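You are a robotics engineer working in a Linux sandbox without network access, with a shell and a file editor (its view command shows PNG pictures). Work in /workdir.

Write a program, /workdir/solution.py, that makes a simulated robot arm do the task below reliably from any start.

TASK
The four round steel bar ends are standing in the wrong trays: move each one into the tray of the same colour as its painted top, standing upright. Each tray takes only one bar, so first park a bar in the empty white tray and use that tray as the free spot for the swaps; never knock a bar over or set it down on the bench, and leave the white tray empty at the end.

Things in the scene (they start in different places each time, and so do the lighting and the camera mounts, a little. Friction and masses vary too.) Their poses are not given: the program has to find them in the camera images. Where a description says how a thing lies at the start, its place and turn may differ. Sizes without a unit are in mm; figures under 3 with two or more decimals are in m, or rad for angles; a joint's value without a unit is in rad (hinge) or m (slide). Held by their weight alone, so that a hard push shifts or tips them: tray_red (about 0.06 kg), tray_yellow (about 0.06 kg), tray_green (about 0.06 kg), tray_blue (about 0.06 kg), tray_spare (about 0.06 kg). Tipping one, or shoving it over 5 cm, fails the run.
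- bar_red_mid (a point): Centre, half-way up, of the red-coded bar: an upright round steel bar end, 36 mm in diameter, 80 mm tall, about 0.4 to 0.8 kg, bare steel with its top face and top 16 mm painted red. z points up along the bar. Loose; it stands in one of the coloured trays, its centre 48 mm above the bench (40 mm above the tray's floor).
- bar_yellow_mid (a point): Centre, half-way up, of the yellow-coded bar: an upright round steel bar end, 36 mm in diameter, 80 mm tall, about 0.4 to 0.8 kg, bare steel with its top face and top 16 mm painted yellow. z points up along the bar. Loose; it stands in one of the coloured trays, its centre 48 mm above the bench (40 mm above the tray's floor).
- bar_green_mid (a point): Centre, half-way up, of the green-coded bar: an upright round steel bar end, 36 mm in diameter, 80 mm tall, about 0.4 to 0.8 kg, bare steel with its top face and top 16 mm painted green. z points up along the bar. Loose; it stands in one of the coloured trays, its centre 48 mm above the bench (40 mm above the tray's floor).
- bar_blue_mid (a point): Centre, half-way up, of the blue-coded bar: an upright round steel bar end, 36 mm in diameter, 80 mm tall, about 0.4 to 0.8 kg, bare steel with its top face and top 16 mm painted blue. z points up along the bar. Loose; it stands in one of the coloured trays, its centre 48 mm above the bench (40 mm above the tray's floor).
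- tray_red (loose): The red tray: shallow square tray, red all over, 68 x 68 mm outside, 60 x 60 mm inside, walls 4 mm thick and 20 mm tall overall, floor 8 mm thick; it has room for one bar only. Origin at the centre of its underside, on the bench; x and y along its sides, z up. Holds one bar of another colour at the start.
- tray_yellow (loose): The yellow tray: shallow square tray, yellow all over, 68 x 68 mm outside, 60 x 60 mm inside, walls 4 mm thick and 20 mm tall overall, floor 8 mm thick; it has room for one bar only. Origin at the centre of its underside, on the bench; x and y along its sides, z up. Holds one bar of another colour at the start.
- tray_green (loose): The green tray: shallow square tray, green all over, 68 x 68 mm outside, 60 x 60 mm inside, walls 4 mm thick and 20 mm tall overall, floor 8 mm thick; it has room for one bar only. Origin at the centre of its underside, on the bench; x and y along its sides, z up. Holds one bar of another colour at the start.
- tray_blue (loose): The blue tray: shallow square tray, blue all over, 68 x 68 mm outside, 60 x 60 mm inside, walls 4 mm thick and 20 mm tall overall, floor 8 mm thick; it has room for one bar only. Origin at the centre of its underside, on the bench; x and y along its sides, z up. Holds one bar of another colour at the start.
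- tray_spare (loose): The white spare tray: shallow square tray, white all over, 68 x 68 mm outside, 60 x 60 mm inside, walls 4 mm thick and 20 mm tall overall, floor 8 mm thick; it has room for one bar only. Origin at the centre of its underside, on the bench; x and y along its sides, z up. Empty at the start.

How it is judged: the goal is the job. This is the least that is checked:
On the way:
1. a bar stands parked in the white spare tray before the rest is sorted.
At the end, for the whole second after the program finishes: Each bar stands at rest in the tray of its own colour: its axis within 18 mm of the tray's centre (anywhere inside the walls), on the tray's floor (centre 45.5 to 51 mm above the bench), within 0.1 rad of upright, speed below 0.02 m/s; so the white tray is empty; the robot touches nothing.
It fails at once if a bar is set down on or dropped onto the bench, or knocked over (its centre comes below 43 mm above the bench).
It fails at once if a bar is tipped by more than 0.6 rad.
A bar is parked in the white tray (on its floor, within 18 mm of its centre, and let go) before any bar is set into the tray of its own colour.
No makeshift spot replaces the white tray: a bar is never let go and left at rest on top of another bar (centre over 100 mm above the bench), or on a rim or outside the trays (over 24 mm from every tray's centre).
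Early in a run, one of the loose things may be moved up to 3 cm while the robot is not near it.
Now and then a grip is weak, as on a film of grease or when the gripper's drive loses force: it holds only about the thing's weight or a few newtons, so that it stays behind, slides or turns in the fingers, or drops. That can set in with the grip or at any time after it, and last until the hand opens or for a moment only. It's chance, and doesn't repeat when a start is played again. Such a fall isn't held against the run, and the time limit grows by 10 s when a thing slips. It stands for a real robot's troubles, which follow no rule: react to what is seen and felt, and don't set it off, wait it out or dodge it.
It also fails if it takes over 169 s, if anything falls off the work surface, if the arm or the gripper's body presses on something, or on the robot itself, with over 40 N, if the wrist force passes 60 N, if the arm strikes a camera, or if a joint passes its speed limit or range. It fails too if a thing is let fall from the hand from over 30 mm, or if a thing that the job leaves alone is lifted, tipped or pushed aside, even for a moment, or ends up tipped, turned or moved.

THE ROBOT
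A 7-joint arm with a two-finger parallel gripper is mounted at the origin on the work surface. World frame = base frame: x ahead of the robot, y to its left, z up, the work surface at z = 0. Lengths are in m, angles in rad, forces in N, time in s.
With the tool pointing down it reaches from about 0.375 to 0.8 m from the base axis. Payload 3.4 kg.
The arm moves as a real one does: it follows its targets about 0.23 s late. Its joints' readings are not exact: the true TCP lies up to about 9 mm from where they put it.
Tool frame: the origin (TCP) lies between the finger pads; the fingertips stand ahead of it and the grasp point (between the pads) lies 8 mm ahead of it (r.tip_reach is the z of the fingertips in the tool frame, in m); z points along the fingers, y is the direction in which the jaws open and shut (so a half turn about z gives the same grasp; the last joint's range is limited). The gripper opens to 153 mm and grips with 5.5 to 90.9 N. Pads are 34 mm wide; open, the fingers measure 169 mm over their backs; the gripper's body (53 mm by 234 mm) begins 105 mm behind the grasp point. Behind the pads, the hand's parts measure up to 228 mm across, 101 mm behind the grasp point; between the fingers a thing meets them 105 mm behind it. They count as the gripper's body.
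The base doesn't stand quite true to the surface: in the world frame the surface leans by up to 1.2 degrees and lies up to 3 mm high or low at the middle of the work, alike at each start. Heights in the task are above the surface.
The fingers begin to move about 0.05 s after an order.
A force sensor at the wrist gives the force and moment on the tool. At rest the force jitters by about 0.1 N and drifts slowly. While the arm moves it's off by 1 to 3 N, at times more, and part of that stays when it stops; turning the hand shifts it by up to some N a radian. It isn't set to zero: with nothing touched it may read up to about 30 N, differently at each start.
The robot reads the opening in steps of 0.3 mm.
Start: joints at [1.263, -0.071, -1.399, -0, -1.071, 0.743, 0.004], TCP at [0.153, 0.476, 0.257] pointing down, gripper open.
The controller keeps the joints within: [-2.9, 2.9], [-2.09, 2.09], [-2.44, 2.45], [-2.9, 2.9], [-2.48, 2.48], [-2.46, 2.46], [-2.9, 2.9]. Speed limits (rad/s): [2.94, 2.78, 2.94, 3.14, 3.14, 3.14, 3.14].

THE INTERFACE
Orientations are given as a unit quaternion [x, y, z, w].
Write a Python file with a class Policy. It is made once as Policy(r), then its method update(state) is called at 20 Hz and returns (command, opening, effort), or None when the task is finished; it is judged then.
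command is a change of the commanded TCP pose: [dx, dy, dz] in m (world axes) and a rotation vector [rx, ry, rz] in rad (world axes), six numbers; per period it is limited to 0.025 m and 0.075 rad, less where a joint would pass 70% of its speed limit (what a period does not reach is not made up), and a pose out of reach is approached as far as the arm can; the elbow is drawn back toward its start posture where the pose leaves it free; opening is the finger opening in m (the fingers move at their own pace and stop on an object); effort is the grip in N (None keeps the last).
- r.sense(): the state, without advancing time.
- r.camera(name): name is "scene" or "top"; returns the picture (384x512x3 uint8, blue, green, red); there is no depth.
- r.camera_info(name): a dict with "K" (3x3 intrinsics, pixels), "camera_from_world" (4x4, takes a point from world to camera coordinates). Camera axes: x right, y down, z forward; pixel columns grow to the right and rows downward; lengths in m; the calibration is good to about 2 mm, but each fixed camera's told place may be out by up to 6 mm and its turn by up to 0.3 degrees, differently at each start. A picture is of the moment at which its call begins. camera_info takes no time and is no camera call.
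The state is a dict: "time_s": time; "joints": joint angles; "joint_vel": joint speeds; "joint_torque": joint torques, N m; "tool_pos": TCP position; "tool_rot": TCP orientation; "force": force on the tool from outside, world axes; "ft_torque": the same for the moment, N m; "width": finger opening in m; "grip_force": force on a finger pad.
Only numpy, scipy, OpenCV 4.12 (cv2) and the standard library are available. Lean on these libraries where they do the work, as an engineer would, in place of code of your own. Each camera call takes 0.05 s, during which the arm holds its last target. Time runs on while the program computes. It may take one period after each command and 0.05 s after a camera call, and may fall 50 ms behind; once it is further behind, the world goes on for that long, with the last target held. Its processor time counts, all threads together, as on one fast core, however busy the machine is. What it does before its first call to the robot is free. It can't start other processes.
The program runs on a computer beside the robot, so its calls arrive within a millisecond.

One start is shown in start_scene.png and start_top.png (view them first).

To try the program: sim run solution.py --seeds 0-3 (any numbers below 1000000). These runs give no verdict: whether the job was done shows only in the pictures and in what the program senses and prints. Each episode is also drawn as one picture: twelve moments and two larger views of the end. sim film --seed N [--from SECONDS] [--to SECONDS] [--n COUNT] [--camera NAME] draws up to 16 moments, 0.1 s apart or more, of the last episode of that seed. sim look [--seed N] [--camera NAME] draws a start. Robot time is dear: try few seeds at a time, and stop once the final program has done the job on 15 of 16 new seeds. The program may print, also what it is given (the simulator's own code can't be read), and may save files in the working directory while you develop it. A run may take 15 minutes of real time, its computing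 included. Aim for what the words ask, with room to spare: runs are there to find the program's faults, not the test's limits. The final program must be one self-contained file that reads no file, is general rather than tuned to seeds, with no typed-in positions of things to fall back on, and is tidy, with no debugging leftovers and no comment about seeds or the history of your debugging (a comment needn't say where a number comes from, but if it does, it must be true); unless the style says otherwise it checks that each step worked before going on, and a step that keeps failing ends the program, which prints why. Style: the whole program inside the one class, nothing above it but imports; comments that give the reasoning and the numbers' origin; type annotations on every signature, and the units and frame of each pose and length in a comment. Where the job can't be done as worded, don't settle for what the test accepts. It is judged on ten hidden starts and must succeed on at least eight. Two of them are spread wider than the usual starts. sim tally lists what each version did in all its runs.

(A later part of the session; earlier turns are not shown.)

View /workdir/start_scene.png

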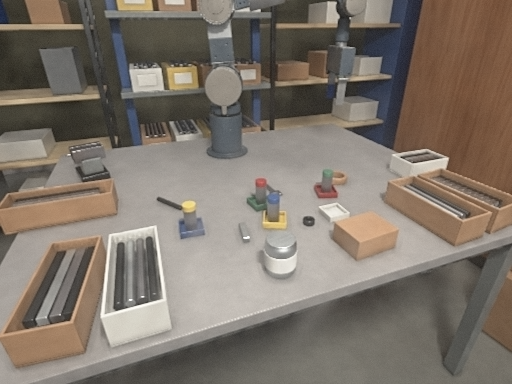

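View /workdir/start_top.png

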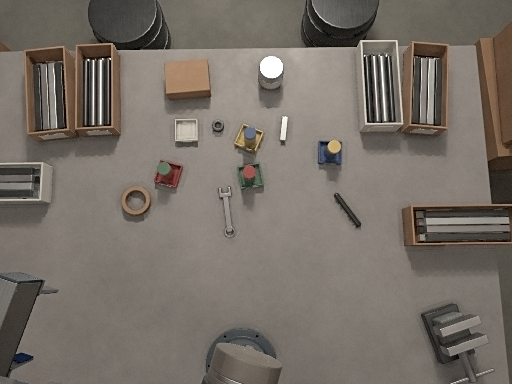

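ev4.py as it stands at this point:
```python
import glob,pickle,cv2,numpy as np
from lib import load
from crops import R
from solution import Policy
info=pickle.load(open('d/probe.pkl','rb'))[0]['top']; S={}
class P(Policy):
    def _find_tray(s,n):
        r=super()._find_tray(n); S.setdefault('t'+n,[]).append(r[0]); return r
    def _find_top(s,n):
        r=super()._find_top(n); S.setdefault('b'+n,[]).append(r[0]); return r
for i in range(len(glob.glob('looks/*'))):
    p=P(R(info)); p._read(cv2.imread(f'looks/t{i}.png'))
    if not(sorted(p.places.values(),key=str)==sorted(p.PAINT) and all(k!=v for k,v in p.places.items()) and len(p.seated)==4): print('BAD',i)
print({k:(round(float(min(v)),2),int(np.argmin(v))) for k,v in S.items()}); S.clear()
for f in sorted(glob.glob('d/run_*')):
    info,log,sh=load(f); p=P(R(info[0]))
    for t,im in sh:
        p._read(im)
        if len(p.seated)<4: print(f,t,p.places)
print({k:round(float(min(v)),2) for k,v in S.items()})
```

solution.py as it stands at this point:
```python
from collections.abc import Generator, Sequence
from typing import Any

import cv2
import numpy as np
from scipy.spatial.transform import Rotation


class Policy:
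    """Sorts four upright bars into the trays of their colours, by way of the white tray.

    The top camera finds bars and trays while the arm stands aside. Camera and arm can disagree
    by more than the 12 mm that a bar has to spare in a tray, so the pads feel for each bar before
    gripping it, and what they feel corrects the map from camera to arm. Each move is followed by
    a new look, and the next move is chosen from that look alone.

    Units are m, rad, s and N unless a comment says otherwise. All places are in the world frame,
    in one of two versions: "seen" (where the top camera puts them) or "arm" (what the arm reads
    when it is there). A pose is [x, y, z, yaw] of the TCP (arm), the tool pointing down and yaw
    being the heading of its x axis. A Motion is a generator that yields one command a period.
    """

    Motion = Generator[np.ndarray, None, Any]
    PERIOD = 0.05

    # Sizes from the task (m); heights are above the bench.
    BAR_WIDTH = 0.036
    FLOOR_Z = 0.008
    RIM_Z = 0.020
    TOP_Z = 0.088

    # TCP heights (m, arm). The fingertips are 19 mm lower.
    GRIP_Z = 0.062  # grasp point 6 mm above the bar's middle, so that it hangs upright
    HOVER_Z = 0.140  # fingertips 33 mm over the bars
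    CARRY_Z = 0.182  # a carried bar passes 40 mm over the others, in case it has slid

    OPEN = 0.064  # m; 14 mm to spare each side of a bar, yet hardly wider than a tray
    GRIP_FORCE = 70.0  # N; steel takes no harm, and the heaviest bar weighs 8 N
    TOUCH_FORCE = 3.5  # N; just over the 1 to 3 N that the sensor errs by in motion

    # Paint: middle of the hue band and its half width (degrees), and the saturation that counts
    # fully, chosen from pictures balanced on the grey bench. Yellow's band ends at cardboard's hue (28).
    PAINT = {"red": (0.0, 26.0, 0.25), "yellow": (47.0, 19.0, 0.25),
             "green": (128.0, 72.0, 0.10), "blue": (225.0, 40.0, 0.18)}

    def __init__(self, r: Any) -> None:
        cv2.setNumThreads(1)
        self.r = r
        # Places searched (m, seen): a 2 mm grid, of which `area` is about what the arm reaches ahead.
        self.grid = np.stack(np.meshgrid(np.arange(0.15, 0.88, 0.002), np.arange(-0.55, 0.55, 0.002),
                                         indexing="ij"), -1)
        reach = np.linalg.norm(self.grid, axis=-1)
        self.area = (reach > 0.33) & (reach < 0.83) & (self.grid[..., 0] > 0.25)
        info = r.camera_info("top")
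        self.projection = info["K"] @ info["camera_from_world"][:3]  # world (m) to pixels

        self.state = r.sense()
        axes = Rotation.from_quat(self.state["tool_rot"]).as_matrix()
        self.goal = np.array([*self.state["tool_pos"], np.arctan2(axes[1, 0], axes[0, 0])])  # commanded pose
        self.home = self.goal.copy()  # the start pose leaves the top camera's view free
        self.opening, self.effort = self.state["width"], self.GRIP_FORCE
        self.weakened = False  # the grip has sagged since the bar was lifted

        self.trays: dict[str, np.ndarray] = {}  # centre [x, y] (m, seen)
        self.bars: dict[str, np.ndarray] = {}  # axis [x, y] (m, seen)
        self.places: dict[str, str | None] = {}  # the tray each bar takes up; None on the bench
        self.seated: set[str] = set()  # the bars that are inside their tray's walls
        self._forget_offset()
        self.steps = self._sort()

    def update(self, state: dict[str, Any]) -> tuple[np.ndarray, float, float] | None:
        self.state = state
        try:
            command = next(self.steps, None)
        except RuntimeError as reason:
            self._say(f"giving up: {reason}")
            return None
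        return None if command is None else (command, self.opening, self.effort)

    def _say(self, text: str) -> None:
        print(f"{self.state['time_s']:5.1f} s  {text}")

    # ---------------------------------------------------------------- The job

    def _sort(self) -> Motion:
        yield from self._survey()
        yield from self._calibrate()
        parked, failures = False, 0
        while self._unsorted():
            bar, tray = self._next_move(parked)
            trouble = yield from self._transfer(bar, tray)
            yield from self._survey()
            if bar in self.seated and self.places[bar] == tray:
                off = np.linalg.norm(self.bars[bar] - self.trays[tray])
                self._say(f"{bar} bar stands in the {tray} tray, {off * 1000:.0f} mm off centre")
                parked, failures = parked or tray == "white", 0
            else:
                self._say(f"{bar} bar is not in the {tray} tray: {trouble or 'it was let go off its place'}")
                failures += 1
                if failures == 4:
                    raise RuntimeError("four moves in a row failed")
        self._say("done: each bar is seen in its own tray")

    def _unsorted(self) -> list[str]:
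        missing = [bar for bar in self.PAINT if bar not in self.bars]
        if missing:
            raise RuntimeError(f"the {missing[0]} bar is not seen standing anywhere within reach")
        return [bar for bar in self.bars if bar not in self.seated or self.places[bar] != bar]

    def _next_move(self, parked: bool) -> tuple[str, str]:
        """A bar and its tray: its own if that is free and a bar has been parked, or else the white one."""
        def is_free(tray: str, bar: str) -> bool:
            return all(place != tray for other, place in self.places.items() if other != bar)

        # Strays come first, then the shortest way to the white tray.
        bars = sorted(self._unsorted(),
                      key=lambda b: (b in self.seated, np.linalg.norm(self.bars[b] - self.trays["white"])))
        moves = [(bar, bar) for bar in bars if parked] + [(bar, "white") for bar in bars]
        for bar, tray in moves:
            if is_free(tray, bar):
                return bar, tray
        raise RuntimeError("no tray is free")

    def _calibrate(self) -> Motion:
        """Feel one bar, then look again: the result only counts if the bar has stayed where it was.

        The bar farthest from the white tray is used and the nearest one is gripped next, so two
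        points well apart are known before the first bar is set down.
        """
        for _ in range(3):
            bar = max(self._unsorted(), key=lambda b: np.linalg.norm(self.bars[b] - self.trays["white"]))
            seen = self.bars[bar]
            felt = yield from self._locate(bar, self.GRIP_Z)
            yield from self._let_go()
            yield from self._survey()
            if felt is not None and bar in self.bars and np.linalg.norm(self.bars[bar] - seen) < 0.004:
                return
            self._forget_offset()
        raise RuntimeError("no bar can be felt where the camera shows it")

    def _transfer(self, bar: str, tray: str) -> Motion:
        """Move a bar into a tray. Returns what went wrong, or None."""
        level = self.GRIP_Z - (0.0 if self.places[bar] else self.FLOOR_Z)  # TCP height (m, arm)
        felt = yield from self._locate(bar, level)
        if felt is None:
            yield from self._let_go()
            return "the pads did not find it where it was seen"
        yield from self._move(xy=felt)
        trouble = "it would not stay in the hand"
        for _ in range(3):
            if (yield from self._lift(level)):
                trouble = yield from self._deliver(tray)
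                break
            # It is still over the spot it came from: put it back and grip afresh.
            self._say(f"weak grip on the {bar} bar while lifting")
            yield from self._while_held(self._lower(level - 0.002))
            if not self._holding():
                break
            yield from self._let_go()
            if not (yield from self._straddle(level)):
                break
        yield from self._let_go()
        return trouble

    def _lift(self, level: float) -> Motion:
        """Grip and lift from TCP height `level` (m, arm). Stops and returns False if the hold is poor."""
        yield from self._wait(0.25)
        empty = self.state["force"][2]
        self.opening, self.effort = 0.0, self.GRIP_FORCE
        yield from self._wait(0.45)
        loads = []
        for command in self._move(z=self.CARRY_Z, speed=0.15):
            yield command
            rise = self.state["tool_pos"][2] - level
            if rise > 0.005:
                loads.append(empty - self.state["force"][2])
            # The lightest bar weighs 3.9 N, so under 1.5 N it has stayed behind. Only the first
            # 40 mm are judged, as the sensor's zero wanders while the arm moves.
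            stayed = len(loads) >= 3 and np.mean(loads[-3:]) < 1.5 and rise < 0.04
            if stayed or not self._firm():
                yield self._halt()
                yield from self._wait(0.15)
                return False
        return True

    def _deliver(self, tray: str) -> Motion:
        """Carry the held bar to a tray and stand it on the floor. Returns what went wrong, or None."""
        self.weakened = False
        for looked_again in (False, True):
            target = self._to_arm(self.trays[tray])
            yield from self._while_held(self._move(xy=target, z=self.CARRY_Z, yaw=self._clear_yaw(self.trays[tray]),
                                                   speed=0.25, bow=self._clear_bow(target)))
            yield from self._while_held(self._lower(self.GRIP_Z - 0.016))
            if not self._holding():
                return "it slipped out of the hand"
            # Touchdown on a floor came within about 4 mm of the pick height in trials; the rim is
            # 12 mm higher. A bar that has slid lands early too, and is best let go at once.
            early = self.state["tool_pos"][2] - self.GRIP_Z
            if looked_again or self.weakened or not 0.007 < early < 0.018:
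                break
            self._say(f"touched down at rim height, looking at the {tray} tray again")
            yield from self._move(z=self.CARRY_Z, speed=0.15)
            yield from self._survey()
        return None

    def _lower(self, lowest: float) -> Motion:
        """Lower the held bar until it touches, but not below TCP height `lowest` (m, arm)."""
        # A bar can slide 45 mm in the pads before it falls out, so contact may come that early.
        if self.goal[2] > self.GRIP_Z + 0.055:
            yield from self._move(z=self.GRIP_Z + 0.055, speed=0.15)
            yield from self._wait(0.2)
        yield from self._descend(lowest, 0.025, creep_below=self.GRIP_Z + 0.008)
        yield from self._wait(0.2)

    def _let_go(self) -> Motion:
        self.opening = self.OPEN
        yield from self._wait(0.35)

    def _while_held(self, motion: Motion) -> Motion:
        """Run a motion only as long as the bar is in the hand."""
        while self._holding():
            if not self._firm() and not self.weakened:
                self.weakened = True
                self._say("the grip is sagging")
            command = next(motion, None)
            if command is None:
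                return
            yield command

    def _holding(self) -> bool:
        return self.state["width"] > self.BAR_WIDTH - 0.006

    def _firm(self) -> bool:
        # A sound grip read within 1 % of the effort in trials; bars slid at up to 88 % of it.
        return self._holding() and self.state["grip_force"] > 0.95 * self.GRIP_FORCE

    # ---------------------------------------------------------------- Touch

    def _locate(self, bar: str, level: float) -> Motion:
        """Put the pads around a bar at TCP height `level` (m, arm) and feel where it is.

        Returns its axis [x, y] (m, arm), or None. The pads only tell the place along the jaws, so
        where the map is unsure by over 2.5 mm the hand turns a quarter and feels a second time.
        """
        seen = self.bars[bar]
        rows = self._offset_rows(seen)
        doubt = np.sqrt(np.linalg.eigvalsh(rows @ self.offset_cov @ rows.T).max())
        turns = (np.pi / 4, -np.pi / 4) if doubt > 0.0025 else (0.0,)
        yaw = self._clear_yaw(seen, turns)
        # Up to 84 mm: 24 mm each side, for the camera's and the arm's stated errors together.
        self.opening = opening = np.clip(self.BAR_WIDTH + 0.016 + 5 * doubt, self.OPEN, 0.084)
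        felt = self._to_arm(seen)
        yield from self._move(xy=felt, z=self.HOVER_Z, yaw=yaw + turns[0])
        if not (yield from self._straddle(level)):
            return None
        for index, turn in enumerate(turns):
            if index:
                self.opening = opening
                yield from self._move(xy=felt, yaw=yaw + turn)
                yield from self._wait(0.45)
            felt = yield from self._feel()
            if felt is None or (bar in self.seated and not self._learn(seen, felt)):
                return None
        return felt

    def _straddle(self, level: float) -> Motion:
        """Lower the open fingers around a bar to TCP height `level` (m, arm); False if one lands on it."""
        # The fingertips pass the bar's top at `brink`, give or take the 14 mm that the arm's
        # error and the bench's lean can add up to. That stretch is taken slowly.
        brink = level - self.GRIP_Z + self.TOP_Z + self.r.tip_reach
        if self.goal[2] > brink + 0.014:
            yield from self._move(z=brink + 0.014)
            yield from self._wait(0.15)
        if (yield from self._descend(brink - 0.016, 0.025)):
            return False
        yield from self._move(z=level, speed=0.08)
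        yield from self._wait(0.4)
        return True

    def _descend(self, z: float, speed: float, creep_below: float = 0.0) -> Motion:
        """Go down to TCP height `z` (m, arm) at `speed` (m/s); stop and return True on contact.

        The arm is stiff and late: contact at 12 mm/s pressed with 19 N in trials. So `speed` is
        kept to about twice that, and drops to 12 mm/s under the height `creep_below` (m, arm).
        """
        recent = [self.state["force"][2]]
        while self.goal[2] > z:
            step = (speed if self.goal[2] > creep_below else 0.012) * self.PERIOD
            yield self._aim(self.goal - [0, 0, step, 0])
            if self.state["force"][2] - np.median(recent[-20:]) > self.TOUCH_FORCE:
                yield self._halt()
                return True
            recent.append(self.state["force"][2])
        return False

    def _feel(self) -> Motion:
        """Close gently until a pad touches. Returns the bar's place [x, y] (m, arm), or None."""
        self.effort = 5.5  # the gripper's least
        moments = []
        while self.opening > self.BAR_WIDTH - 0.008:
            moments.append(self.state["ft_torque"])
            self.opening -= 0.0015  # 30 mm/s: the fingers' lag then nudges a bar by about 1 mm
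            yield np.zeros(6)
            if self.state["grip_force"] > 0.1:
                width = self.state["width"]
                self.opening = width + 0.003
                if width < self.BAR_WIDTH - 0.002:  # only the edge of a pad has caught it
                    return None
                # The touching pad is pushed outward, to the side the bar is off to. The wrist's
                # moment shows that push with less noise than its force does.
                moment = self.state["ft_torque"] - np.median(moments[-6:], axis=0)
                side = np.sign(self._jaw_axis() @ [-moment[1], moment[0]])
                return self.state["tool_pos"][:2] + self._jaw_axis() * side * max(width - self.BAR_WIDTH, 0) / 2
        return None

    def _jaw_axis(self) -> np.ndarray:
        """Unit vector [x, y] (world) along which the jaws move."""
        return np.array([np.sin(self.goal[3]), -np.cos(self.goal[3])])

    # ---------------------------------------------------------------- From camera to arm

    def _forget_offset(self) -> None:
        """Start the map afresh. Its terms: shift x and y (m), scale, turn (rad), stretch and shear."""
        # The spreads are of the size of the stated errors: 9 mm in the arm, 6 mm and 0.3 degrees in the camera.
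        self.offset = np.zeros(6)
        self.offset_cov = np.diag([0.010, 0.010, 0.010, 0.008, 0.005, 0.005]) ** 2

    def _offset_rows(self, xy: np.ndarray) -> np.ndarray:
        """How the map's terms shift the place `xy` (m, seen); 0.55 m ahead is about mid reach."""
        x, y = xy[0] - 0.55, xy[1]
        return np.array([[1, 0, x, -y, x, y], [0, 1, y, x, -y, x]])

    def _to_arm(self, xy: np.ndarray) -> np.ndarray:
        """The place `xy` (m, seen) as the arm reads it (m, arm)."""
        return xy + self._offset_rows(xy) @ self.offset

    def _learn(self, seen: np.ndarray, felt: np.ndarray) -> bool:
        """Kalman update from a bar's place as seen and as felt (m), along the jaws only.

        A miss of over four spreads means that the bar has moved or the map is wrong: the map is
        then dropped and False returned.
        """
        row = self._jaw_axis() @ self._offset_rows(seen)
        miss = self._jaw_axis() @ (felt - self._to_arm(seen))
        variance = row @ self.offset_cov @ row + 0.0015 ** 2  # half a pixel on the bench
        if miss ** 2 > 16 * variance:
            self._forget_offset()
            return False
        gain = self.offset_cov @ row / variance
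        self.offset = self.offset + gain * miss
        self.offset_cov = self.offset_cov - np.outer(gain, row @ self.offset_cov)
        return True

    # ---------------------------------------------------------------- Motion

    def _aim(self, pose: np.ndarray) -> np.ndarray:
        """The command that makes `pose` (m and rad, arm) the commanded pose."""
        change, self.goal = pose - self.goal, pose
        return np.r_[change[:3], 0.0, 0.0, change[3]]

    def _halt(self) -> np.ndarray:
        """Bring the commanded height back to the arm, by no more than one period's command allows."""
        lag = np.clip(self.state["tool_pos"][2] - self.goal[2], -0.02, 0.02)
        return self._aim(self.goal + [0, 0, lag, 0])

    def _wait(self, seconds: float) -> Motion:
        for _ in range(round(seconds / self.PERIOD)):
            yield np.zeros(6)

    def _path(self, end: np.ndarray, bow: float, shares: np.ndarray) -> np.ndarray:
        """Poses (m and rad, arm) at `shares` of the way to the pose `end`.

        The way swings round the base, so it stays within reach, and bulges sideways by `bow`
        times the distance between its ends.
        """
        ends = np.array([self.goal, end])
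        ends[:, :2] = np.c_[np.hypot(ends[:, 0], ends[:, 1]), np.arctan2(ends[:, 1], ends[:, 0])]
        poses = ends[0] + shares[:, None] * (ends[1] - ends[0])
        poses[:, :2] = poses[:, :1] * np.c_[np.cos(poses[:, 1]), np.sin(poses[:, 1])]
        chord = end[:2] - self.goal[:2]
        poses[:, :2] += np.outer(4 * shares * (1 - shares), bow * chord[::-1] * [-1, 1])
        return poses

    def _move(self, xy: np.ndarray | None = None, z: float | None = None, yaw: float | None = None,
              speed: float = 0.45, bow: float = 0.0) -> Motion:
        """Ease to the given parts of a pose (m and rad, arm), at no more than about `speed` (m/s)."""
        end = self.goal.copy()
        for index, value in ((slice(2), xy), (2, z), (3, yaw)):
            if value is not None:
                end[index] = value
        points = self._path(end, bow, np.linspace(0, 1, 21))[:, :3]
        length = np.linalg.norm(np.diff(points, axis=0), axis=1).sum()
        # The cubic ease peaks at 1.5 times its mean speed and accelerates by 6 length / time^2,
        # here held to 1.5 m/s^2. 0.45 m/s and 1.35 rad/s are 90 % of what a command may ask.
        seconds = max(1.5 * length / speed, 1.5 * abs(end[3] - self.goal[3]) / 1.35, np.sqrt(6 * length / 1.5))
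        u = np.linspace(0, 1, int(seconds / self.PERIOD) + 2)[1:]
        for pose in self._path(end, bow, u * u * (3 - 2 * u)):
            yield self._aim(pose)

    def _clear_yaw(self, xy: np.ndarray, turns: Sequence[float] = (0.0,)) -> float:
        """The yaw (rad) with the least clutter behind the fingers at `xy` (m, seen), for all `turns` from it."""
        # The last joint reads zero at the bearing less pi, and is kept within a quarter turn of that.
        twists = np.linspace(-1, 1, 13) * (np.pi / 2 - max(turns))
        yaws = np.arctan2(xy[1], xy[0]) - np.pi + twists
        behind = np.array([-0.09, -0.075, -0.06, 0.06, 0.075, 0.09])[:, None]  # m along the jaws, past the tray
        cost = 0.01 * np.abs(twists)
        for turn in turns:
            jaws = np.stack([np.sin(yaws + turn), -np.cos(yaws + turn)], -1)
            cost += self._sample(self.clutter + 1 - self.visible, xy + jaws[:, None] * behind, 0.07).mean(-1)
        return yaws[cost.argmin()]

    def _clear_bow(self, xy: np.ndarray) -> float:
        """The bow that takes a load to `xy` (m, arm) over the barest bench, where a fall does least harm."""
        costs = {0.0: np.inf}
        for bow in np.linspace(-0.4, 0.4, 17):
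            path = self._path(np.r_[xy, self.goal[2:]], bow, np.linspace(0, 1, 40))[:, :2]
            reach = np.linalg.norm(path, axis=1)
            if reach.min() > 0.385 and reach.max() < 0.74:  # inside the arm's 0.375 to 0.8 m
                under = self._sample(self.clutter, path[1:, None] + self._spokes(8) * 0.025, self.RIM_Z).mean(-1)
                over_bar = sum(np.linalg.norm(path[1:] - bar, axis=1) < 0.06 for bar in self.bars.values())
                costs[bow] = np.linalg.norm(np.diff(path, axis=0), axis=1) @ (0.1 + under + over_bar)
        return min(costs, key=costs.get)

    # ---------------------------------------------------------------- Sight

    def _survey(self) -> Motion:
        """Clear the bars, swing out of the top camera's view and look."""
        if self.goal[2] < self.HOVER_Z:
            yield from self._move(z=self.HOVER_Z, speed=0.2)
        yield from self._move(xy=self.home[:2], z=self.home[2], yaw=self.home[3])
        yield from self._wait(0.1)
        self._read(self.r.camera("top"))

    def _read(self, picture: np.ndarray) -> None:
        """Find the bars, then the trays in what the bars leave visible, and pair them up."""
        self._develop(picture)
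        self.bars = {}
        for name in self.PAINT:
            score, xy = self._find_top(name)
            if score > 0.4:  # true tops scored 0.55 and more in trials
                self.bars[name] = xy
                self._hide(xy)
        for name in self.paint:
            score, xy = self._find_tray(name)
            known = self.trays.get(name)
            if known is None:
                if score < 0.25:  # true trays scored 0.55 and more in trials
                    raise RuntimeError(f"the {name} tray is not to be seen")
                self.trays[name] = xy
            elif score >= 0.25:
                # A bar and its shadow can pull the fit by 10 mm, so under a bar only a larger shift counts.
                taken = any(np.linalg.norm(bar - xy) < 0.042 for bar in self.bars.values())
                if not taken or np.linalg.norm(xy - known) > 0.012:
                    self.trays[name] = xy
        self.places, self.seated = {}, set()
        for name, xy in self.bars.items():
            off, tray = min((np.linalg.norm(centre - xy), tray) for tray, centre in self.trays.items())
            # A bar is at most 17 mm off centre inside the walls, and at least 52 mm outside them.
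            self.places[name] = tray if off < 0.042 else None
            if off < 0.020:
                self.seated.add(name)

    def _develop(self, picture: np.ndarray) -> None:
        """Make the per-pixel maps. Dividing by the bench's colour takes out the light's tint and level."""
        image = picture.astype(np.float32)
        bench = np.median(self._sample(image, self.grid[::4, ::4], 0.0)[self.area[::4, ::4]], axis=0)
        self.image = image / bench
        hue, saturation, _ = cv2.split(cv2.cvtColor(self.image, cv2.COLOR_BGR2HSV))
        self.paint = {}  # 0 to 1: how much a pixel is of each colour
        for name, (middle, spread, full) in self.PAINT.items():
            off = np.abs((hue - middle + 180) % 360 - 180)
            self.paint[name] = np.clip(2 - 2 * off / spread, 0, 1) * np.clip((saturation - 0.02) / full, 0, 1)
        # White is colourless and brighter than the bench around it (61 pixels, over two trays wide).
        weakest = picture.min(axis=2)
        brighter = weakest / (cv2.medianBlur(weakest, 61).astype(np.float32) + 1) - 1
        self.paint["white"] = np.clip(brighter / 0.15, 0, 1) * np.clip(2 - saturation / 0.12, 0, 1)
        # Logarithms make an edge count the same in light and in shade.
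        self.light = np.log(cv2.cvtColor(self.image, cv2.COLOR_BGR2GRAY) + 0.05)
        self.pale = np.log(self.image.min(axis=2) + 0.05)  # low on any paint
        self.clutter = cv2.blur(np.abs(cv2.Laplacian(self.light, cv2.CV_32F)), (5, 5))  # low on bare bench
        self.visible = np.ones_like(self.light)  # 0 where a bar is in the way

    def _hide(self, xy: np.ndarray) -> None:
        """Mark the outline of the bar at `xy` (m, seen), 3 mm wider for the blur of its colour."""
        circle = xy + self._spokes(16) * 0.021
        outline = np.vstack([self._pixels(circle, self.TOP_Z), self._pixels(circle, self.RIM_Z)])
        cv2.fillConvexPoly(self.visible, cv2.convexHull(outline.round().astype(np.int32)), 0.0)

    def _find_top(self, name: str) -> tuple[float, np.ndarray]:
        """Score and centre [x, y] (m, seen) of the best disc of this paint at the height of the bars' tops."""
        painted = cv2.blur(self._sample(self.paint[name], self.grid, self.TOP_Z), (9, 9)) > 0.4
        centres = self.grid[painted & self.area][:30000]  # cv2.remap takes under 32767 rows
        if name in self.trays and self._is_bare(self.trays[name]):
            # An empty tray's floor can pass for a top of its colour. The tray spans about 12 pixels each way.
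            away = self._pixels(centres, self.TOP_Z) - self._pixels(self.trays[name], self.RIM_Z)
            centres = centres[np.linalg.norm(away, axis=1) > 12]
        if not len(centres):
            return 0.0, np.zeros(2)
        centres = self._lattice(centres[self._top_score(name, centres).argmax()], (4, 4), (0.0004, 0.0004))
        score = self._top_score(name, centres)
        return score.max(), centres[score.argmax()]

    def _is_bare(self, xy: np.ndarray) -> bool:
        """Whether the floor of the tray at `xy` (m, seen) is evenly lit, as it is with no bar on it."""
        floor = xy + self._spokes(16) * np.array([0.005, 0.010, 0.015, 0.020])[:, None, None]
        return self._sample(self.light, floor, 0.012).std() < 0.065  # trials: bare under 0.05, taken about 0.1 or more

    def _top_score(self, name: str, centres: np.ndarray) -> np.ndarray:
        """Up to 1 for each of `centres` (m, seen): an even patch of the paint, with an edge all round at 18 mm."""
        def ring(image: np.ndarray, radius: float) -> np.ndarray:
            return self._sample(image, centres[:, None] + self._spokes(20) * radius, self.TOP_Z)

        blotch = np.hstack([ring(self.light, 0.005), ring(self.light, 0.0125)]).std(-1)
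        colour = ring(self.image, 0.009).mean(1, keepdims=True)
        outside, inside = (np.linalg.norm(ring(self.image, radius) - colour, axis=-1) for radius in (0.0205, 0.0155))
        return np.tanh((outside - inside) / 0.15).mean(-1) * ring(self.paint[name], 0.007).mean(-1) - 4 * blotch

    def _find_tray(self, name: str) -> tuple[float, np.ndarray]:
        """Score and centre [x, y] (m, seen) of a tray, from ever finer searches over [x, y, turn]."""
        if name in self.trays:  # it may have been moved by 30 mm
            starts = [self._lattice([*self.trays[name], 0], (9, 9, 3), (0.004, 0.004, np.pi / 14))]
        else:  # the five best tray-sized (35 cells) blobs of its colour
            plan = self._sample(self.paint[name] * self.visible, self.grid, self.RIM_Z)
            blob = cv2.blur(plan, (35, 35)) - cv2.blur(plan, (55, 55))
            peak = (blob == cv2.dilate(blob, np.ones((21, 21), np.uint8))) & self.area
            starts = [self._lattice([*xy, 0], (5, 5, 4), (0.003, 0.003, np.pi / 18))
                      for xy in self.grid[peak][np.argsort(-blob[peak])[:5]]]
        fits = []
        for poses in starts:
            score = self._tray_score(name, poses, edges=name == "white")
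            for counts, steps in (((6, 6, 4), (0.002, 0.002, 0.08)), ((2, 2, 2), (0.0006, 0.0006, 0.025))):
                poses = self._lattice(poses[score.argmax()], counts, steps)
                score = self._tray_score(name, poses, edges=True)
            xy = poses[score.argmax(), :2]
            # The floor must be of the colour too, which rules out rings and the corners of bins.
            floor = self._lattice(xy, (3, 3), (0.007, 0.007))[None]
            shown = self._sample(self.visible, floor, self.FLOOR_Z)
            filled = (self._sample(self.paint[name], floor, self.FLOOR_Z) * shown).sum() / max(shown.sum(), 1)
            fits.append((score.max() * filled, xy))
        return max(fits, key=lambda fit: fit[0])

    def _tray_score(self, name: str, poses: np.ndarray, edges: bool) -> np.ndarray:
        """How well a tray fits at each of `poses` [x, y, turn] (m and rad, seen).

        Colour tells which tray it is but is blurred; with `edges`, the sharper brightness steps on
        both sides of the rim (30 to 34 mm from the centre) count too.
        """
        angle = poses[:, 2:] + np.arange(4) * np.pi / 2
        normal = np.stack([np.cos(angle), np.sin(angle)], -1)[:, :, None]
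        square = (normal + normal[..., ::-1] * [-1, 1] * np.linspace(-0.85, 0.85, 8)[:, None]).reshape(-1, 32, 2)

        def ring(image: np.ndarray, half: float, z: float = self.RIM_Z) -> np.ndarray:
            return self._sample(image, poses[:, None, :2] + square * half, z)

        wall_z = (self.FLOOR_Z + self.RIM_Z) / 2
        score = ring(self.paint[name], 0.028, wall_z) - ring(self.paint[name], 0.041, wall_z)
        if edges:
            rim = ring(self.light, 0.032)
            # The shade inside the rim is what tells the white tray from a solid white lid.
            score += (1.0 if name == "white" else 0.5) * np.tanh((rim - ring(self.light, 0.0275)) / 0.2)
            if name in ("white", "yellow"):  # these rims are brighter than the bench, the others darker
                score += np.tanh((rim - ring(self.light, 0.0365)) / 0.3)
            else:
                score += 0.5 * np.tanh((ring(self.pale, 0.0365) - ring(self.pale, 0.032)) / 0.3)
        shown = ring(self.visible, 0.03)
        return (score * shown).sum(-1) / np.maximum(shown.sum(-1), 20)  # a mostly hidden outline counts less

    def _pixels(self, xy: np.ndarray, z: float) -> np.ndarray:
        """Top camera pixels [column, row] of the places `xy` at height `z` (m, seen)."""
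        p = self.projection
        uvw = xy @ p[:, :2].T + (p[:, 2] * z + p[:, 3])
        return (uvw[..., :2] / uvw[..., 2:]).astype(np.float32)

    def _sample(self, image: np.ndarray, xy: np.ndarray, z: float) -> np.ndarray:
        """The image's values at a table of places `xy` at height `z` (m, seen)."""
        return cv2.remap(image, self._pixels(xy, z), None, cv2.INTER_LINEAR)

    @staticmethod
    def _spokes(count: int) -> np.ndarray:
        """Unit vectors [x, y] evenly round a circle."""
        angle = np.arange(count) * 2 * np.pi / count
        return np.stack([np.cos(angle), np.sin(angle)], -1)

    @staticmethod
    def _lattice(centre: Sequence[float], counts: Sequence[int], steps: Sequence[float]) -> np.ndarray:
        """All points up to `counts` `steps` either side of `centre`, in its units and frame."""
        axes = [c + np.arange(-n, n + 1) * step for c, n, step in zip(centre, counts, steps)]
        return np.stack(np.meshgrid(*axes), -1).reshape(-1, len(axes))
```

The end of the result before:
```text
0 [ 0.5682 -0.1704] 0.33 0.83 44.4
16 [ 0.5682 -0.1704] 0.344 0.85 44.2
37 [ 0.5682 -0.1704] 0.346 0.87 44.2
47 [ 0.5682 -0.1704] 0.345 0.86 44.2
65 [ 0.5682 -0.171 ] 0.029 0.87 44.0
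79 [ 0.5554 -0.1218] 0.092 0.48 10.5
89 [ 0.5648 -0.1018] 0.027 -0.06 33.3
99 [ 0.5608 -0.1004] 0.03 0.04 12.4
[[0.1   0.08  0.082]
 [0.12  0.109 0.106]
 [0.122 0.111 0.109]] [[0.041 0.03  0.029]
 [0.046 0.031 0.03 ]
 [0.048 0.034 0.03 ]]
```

```bash
cd /workdir; python3 - <<'E'
s=open('solution.py').read()
a=s.index("        if name in self.trays:  # it may have been moved"); b=s.index("        fits = []")
s=s[:a]+'''        starts = []
        if name in self.trays:  # near its last place, from which it may have been moved by 30 mm
            starts.append(self._lattice([*self.trays[name], 0], (9, 9, 3), (0.004, 0.004, np.pi / 14)))
        # Also at the best tray-sized (35 cells) blobs of its colour. White is searched that way only
        # at first, as with a bar in it the tray scores no better than other white things.
        if name != "white" or not starts:
            plan = self._sample(self.paint[name] * self.visible, self.grid, self.RIM_Z)
            blob = cv2.blur(plan, (35, 35)) - cv2.blur(plan, (55, 55))
            peak = (blob == cv2.dilate(blob, np.ones((21, 21), np.uint8))) & self.area
            starts += [self._lattice([*xy, 0], (5, 5, 4), (0.003, 0.003, np.pi / 18))
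                       for xy in self.grid[peak][np.argsort(-blob[peak])[:1 if starts else 5]]]
'''+s[b:]
s=s.replace('''np.array([0.005, 0.010, 0.015, 0.020])[:, None, None]
        return self._sample(self.light, floor, 0.012).std() < 0.065  # trials: bare under 0.05, taken about 0.1 or more''','''np.array([0.004, 0.008, 0.012, 0.016])[:, None, None]
        return self._sample(self.light, floor, self.FLOOR_Z).std() < 0.05  # in trials: bare 0.03, taken over 0.08''')
s=s.replace('''            if not self._firm() and not self.weakened:
                self.weakened = True
                self._say("the grip is sagging")
''','''            self.weakened = self.weakened or not self._firm()
''')
s=s.replace('''            if not self._holding():
                return "it slipped out of the hand"
''','''            if self.weakened:
                self._say(f"the grip sagged on the way to the {tray} tray")
            if not self._holding():
                return "it slipped out of the hand"
''')
open('solution.py','w').write(s)
E
python3 ev4.py; time sim run solution.py --seeds 100-105
```

```text
{'bred': (0.74, 26), 'byellow': (0.75, 39), 'bgreen': (0.55, 18), 'bblue': (0.65, 4), 'tred': (1.18, 49), 'tyellow': (0.92, 39), 'tgreen': (0.57, 41), 'tblue': (1.07, 33), 'twhite': (1.52, 55)}
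d/run_316014.pkl 33.1667 {'red': 'green', 'green': 'red', 'blue': 'yellow'}
d/run_316014.pkl 71.1 {'red': 'green', 'green': 'red', 'blue': 'blue'}
d/run_327356.pkl 36.9167 {'red': 'blue', 'yellow': 'green', 'green': 'red'}
d/run_327356.pkl 78.9583 {'red': 'blue', 'yellow': 'yellow', 'green': 'green', 'blue': 'white'}
d/run_327356.pkl 89.0917 {'red': 'blue', 'yellow': 'yellow', 'blue': 'white'}
d/run_327356.pkl 99.325 {'red': 'blue', 'yellow': 'yellow', 'blue': 'white'}
{'bred': 0.58, 'byellow': -0.12, 'bgreen': -0.06, 'bblue': 0.13, 'tred': 1.21, 'tyellow': 1.08, 'tgreen': 0.91, 'tblue': 1.18, 'twhite': 0.64}
seed 100: ran (106.51 s, 2.16 s of it while the program computed)
  peaks (forces smoothed over 0.04 s; joint_speed as a share of its limit): {'wrist_N': 15.04, 'joint_speed': 0.47}
  printed:
     35.1 s  blue bar stands in the white tray, 2 mm off centre
     54.0 s  red bar stands in the red tray, 1 mm off centre
     69.3 s  green bar stands in the green tray, 4 mm off centre
     86.7 s  yellow bar stands in the yellow tray, 1 mm off centre
    104.9 s  blue bar stands in the blue tray, 1 mm off centre
    104.9 s  done: each bar is seen in its own tray
seed 101: ran (124.52 s, 2.27 s of it while the program computed)
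  peaks (forces smoothed over 0.04 s; joint_speed as a share of its limit): {'wrist_N': 14.5, 'joint_speed': 0.42}
  printed:
     36.1 s  blue bar stands in the white tray, 3 mm off centre
     42.5 s  weak grip on the red bar while lifting
     53.5 s  red bar stands in the red tray, 1 mm off centre
     69.8 s  blue bar stands in the blue tray, 2 mm off centre
     87.0 s  green bar stands in the white tray, 3 mm off centre
    104.6 s  yellow bar stands in the yellow tray, 1 mm off centre
    122.9 s  green bar stands in the green tray, 1 mm off centre
    122.9 s  done: each bar is seen in its own tray
seed 102: ran (111.38 s, 1.98 s of it while the program computed)
  peaks (forces smoothed over 0.04 s; joint_speed as a share of its limit): {'wrist_N': 17.83, 'joint_speed': 0.43}
  printed:
     35.5 s  green bar stands in the white tray, 2 mm off centre
     54.4 s  red bar stands in the red tray, 4 mm off centre
     62.4 s  weak grip on the blue bar while lifting
     74.6 s  blue bar stands in the blue tray, 3 mm off centre
     92.5 s  yellow bar stands in the yellow tray, 0 mm off centre
    109.8 s  green bar stands in the green tray, 3 mm off centre
    109.8 s  done: each bar is seen in its own tray
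seed 103: ran (122.81 s, 2.21 s of it while the program computed)
  peaks (forces smoothed over 0.04 s; joint_speed as a share of its limit): {'wrist_N': 15.98, 'joint_speed': 0.42}
  printed:
     34.8 s  yellow bar stands in the white tray, 1 mm off centre
     51.3 s  blue bar stands in the blue tray, 3 mm off centre
     67.5 s  yellow bar stands in the yellow tray, 3 mm off centre
     85.8 s  red bar stands in the white tray, 3 mm off centre
    103.3 s  green bar stands in the green tray, 2 mm off centre
    121.2 s  red bar stands in the red tray, 2 mm off centre
    121.2 s  done: each bar is seen in its own tray
seed 104: ran (112.72 s, 2.02 s of it while the program computed)
  peaks (forces smoothed over 0.04 s; joint_speed as a share of its limit): {'wrist_N': 14.94, 'joint_speed': 0.42}
  printed:
     34.7 s  yellow bar stands in the white tray, 0 mm off centre
     51.5 s  blue bar stands in the blue tray, 1 mm off centre
     68.3 s  red bar stands in the red tray, 2 mm off centre
     86.3 s  green bar stands in the green tray, 4 mm off centre
     93.4 s  weak grip on the yellow bar while lifting
    111.1 s  yellow bar stands in the yellow tray, 1 mm off centre
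    111.1 s  done: each bar is seen in its own tray
seed 105: ran (122.92 s, 2.22 s of it while the program computed)
  peaks (forces smoothed over 0.04 s; joint_speed as a share of its limit): {'wrist_N': 15.87, 'joint_speed': 0.42}
  printed:
     34.2 s  blue bar stands in the white tray, 2 mm off centre
     51.8 s  red bar stands in the red tray, 2 mm off centre
     69.7 s  blue bar stands in the blue tray, 0 mm off centre
     87.7 s  green bar stands in the white tray, 2 mm off centre
     99.5 s  the grip sagged on the way to the yellow tray
    102.5 s  yellow bar stands in the yellow tray, 2 mm off centre
    121.3 s  green bar stands in the green tray, 4 mm off centre
    121.3 s  done: each bar is seen in its own tray
seed 100 drawn, picture: /workdir/pics/film_20_100.png
seed 101 drawn, picture: /workdir/pics/film_20_101.png
seed 102 drawn, picture: /workdir/pics/film_20_102.png
seed 103 drawn, picture: /workdir/pics/film_20_103.png
seed 104 drawn, picture: /workdir/pics/film_20_104.png
seed 105 drawn, picture: /workdir/pics/film_20_105.png
6 run

real	2m52.428s
user	0m0.011s
sys	0m0.018s
```

```bash
cd /workdir; cat > ends.py <<'E'
import cv2,numpy as np,sys
T=[]
for f in sys.argv[1:]:
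    im=cv2.imread(f)[675:]; T.append(np.hstack([im[60:300,110:480],im[150:390,730:1100]]))
if len(T)%2: T.append(T[0]*0)
cv2.imwrite('a.png',np.vstack([np.hstack(T[i:i+2]) for i in range(0,len(T),2)]))
E
python3 ends.py pics/film_20_10*.png; sim film --seed 105 --from 94 --to 100 --n 12
```

View /workdir/a.png

View /workdir/pics/part_4_105.png

```text
picture: /workdir/pics/part_4_105.png
```

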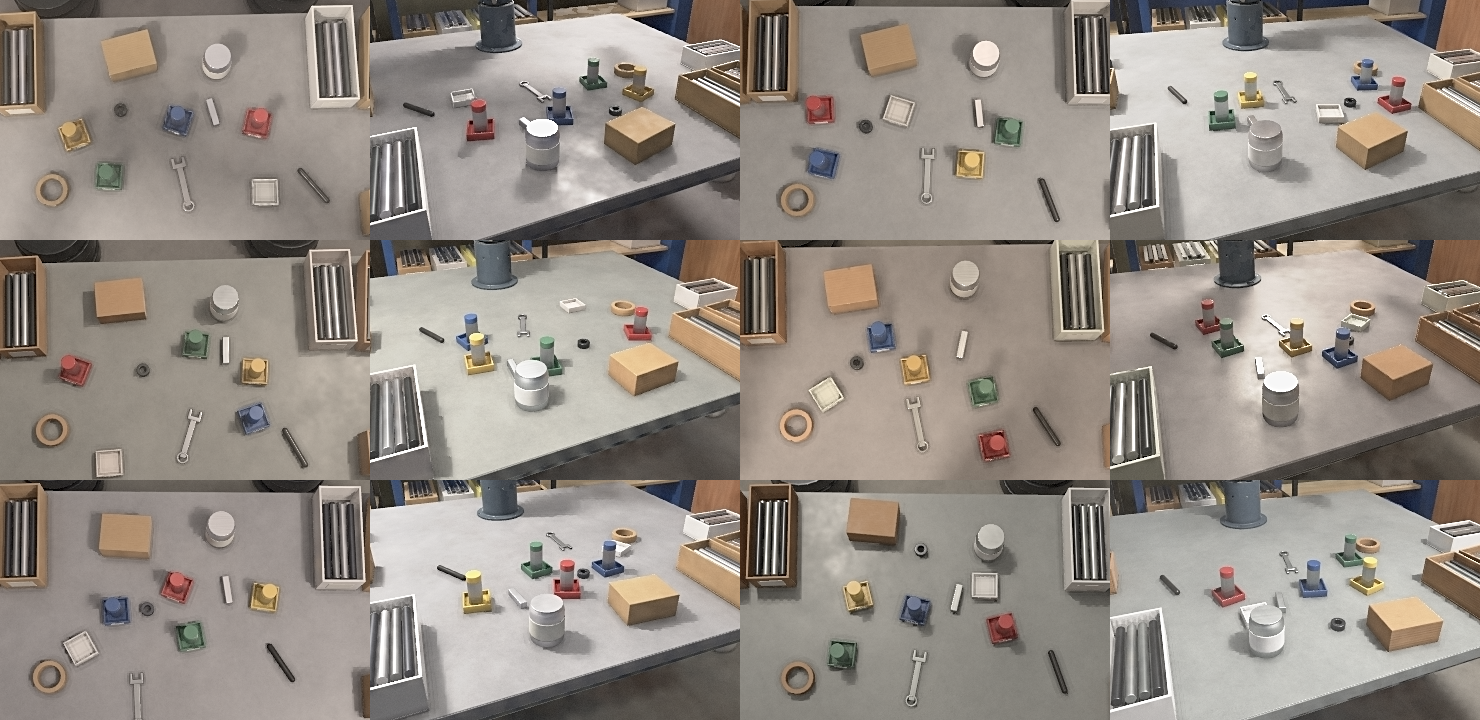

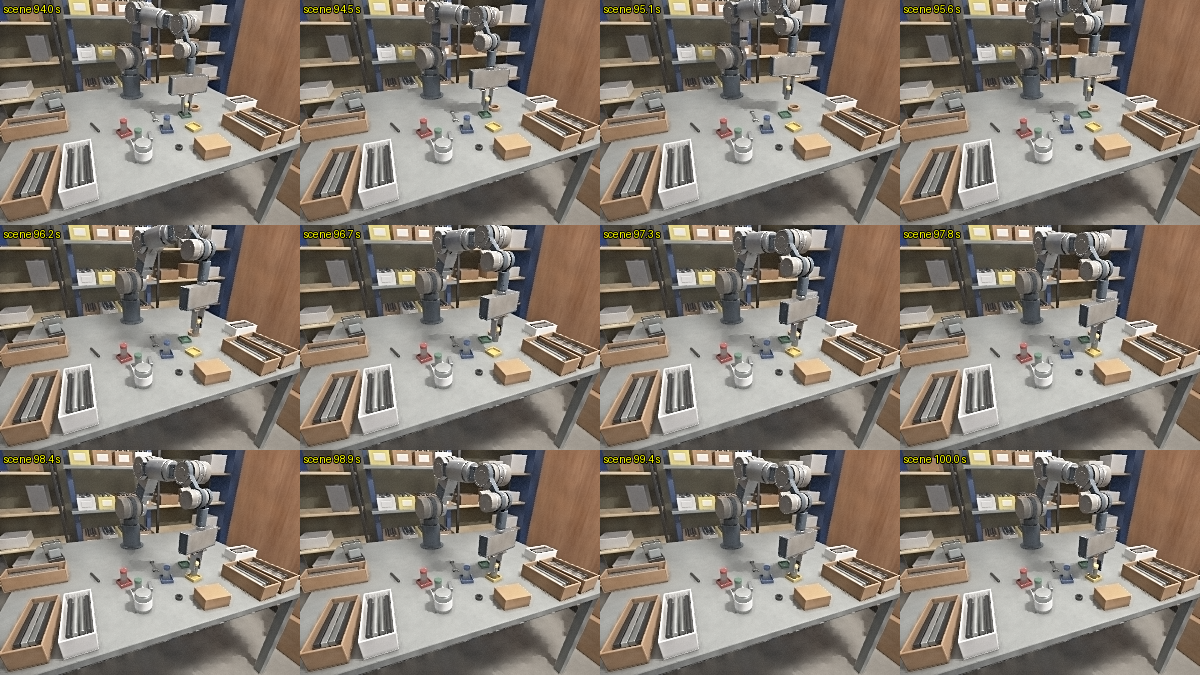

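```bash
cd /workdir; python3 -c "
import pickle,cv2,numpy as np
i=pickle.load(open('d/probe.pkl','rb'))[0]; P=[i[n]['K']@i[n]['camera_from_world'][:3] for n in('top','scene')]
X=cv2.triangulatePoints(P[0],P[1],np.array([279.,83.]),np.array([261.,237.])); print('can top',(X[:3]/X[3]).ravel())"; sim run solution.py --seeds 106-115
```

```text
can top [ 0.81316133 -0.11353191  0.09168624]
seed 106: ran (123.4 s, 2.2 s of it while the program computed)
  peaks (forces smoothed over 0.04 s; joint_speed as a share of its limit): {'wrist_N': 15.95, 'joint_speed': 0.49}
  printed:
     32.4 s  yellow bar stands in the white tray, 2 mm off centre
     53.5 s  blue bar stands in the blue tray, 3 mm off centre
     70.8 s  yellow bar stands in the yellow tray, 1 mm off centre
     88.4 s  green bar stands in the white tray, 2 mm off centre
    103.9 s  red bar stands in the red tray, 3 mm off centre
    121.8 s  green bar stands in the green tray, 2 mm off centre
    121.8 s  done: each bar is seen in its own tray
seed 107: ran (126.69 s, 2.19 s of it while the program computed)
  peaks (forces smoothed over 0.04 s; joint_speed as a share of its limit): {'wrist_N': 15.65, 'joint_speed': 0.42}
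  printed:
     34.7 s  green bar stands in the white tray, 5 mm off centre
     51.3 s  yellow bar stands in the yellow tray, 2 mm off centre
     70.2 s  green bar stands in the green tray, 3 mm off centre
     84.4 s  the grip sagged on the way to the white tray
     89.0 s  blue bar stands in the white tray, 4 mm off centre
    104.7 s  red bar stands in the red tray, 3 mm off centre
    125.1 s  blue bar stands in the blue tray, 5 mm off centre
    125.1 s  done: each bar is seen in its own tray
seed 108: ran (107.02 s, 2.12 s of it while the program computed)
  peaks (forces smoothed over 0.04 s; joint_speed as a share of its limit): {'wrist_N': 17.81, 'joint_speed': 0.41}
  printed:
     23.7 s  weak grip on the yellow bar while lifting
     25.9 s  weak grip on the yellow bar while lifting
     38.7 s  yellow bar stands in the white tray, 6 mm off centre
     57.0 s  blue bar stands in the blue tray, 3 mm off centre
     71.9 s  red bar stands in the red tray, 2 mm off centre
     87.5 s  green bar stands in the green tray, 2 mm off centre
    105.4 s  yellow bar stands in the yellow tray, 6 mm off centre
    105.4 s  done: each bar is seen in its own tray
seed 109: ran (103.54 s, 2.04 s of it while the program computed)
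  peaks (forces smoothed over 0.04 s; joint_speed as a share of its limit): {'wrist_N': 15.53, 'joint_speed': 0.42}
  printed:
     30.8 s  red bar stands in the white tray, 2 mm off centre
     47.5 s  blue bar stands in the blue tray, 1 mm off centre
     63.1 s  yellow bar stands in the yellow tray, 1 mm off centre
     84.6 s  green bar stands in the green tray, 1 mm off centre
    101.9 s  red bar stands in the red tray, 2 mm off centre
    101.9 s  done: each bar is seen in its own tray
seed 110: ran (105.15 s, 1.95 s of it while the program computed)
  peaks (forces smoothed over 0.04 s; joint_speed as a share of its limit): {'wrist_N': 13.96, 'joint_speed': 0.43}
  printed:
     34.2 s  red bar stands in the white tray, 0 mm off centre
     51.0 s  green bar stands in the green tray, 2 mm off centre
     68.0 s  yellow bar stands in the yellow tray, 3 mm off centre
     85.6 s  blue bar stands in the blue tray, 2 mm off centre
    103.5 s  red bar stands in the red tray, 2 mm off centre
    103.5 s  done: each bar is seen in its own tray
seed 111: ran (123.77 s, 2.22 s of it while the program computed)
  peaks (forces smoothed over 0.04 s; joint_speed as a share of its limit): {'wrist_N': 18.65, 'joint_speed': 0.42}
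  printed:
     33.9 s  green bar stands in the white tray, 3 mm off centre
     52.0 s  red bar stands in the red tray, 7 mm off centre
     70.3 s  green bar stands in the green tray, 3 mm off centre
     87.4 s  blue bar stands in the white tray, 1 mm off centre
    103.4 s  yellow bar stands in the yellow tray, 0 mm off centre
    122.2 s  blue bar stands in the blue tray, 3 mm off centre
    122.2 s  done: each bar is seen in its own tray
seed 112: ran (111.37 s, 1.97 s of it while the program computed)
  peaks (forces smoothed over 0.04 s; joint_speed as a share of its limit): {'wrist_N': 16.53, 'joint_speed': 0.43}
  printed:
     35.9 s  red bar stands in the white tray, 1 mm off centre
     53.7 s  blue bar stands in the blue tray, 1 mm off centre
     68.2 s  the grip sagged on the way to the yellow tray
     71.8 s  yellow bar stands in the yellow tray, 2 mm off centre
     93.6 s  green bar stands in the green tray, 1 mm off centre
    109.8 s  red bar stands in the red tray, 2 mm off centre
    109.8 s  done: each bar is seen in its own tray
seed 113: ran (105.57 s, 1.92 s of it while the program computed)
  peaks (forces smoothed over 0.04 s; joint_speed as a share of its limit): {'wrist_N': 18.33, 'joint_speed': 0.42}
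  printed:
     33.6 s  green bar stands in the white tray, 3 mm off centre
     50.3 s  yellow bar stands in the yellow tray, 1 mm off centre
     67.9 s  blue bar stands in the blue tray, 4 mm off centre
     85.5 s  red bar stands in the red tray, 2 mm off centre
    104.0 s  green bar stands in the green tray, 2 mm off centre
    104.0 s  done: each bar is seen in its own tray
seed 114: ran (111.51 s, 1.86 s of it while the program computed)
  peaks (forces smoothed over 0.04 s; joint_speed as a share of its limit): {'wrist_N': 19.43, 'joint_speed': 0.42}
  printed:
     22.3 s  weak grip on the blue bar while lifting
     35.3 s  blue bar stands in the white tray, 3 mm off centre
     52.1 s  yellow bar stands in the yellow tray, 2 mm off centre
     59.6 s  weak grip on the green bar while lifting
     71.0 s  green bar stands in the green tray, 1 mm off centre
     87.8 s  red bar stands in the red tray, 3 mm off centre
    110.0 s  blue bar stands in the blue tray, 1 mm off centre
    110.0 s  done: each bar is seen in its own tray
seed 115: ran (128.46 s, 2.16 s of it while the program computed)
  peaks (forces smoothed over 0.04 s; joint_speed as a share of its limit): {'wrist_N': 25.3, 'joint_speed': 0.42}
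  printed:
     23.2 s  weak grip on the yellow bar while lifting
     25.7 s  weak grip on the yellow bar while lifting
     37.3 s  yellow bar stands in the white tray, 3 mm off centre
     54.9 s  blue bar stands in the blue tray, 3 mm off centre
     75.4 s  yellow bar stands in the yellow tray, 3 mm off centre
     91.6 s  red bar stands in the white tray, 1 mm off centre
    110.2 s  green bar stands in the green tray, 0 mm off centre
    126.8 s  red bar stands in the red tray, 1 mm off centre
    126.8 s  done: each bar is seen in its own tray
seed 106 drawn, picture: /workdir/pics/film_30_106.png
seed 107 drawn, picture: /workdir/pics/film_30_107.png
seed 108 drawn, picture: /workdir/pics/film_30_108.png
seed 109 drawn, picture: /workdir/pics/film_30_109.png
seed 110 drawn, picture: /workdir/pics/film_30_110.png
seed 111 drawn, picture: /workdir/pics/film_30_111.png
seed 112 drawn, picture: /workdir/pics/film_30_112.png
seed 113 drawn, picture: /workdir/pics/film_30_113.png
seed 114 drawn, picture: /workdir/pics/film_30_114.png
seed 115 drawn, picture: /workdir/pics/film_30_115.png
10 run
```

```bash
cd /workdir; python3 ends.py pics/film_30_1*.png; sim tally; mkdir -p scratch; mv *.png *.txt d looks scratch/ 2>/dev/null; mv scratch/start_*.png .; for f in *.py; do [ $f = solution.py ] || mv $f scratch/; done; rm -rf __pycache__; ls; wc -l solution.py
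```

View /workdir/scratch/a.png

```text
version 1, probe.py: 1 runs, on seeds 0; peak wrist force 2 N, highest fall 0 mm, largest shift of a thing to be left alone 0 mm
version 2, dev1.py: 2 runs, on seeds 0-1; peak wrist force 66 N, highest fall 0 mm, largest shift of a thing to be left alone 0 mm
version 3, dev.py: 3 runs, on seeds 0-2; peak wrist force 17 N, highest fall 0 mm, largest shift of a thing to be left alone 0 mm
version 4, dev.py: 6 runs, on seeds 3-8; peak wrist force 19 N, highest fall 0 mm, largest shift of a thing to be left alone 0 mm
version 5, fault.py: 2 runs, on seeds 9-10; peak wrist force 19 N, highest fall 106 mm, largest shift of a thing to be left alone 0 mm
version 6, solution.py as it stands: 16 runs, on seeds 100-115; peak wrist force 25 N, highest fall 0 mm, largest shift of a thing to be left alone 0 mm
pics
scratch
solution.py
start_scene.png
start_top.png
591 solution.py
```

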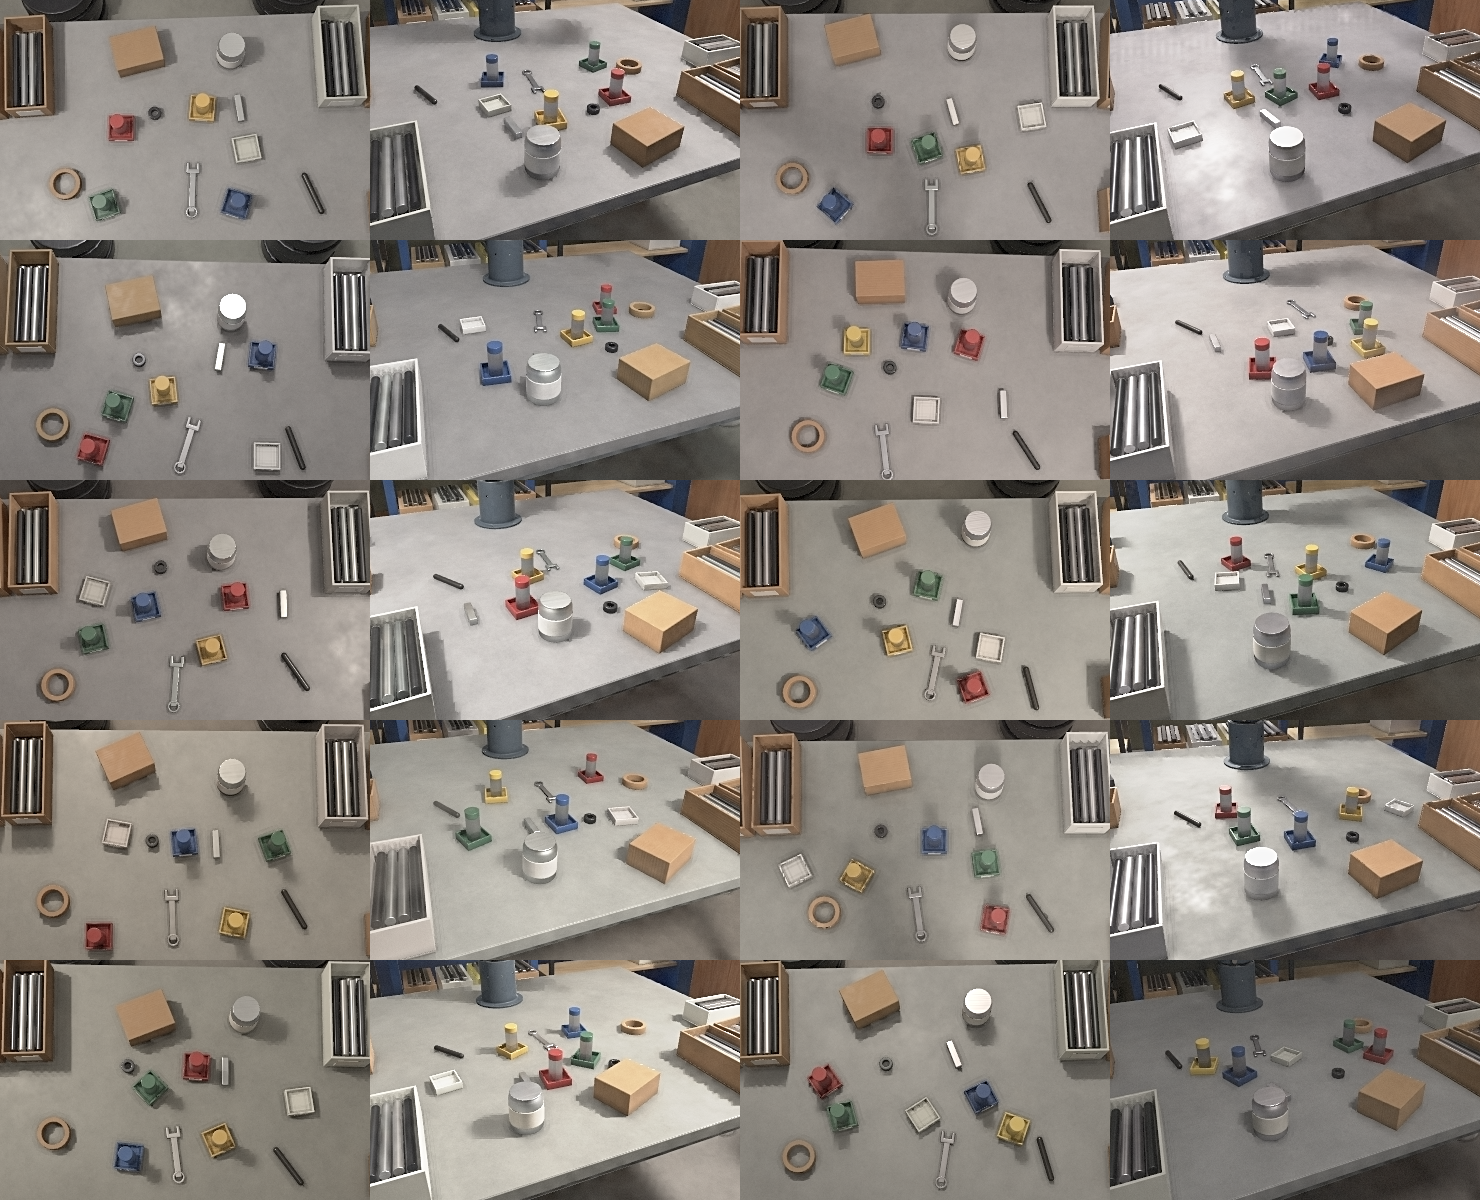

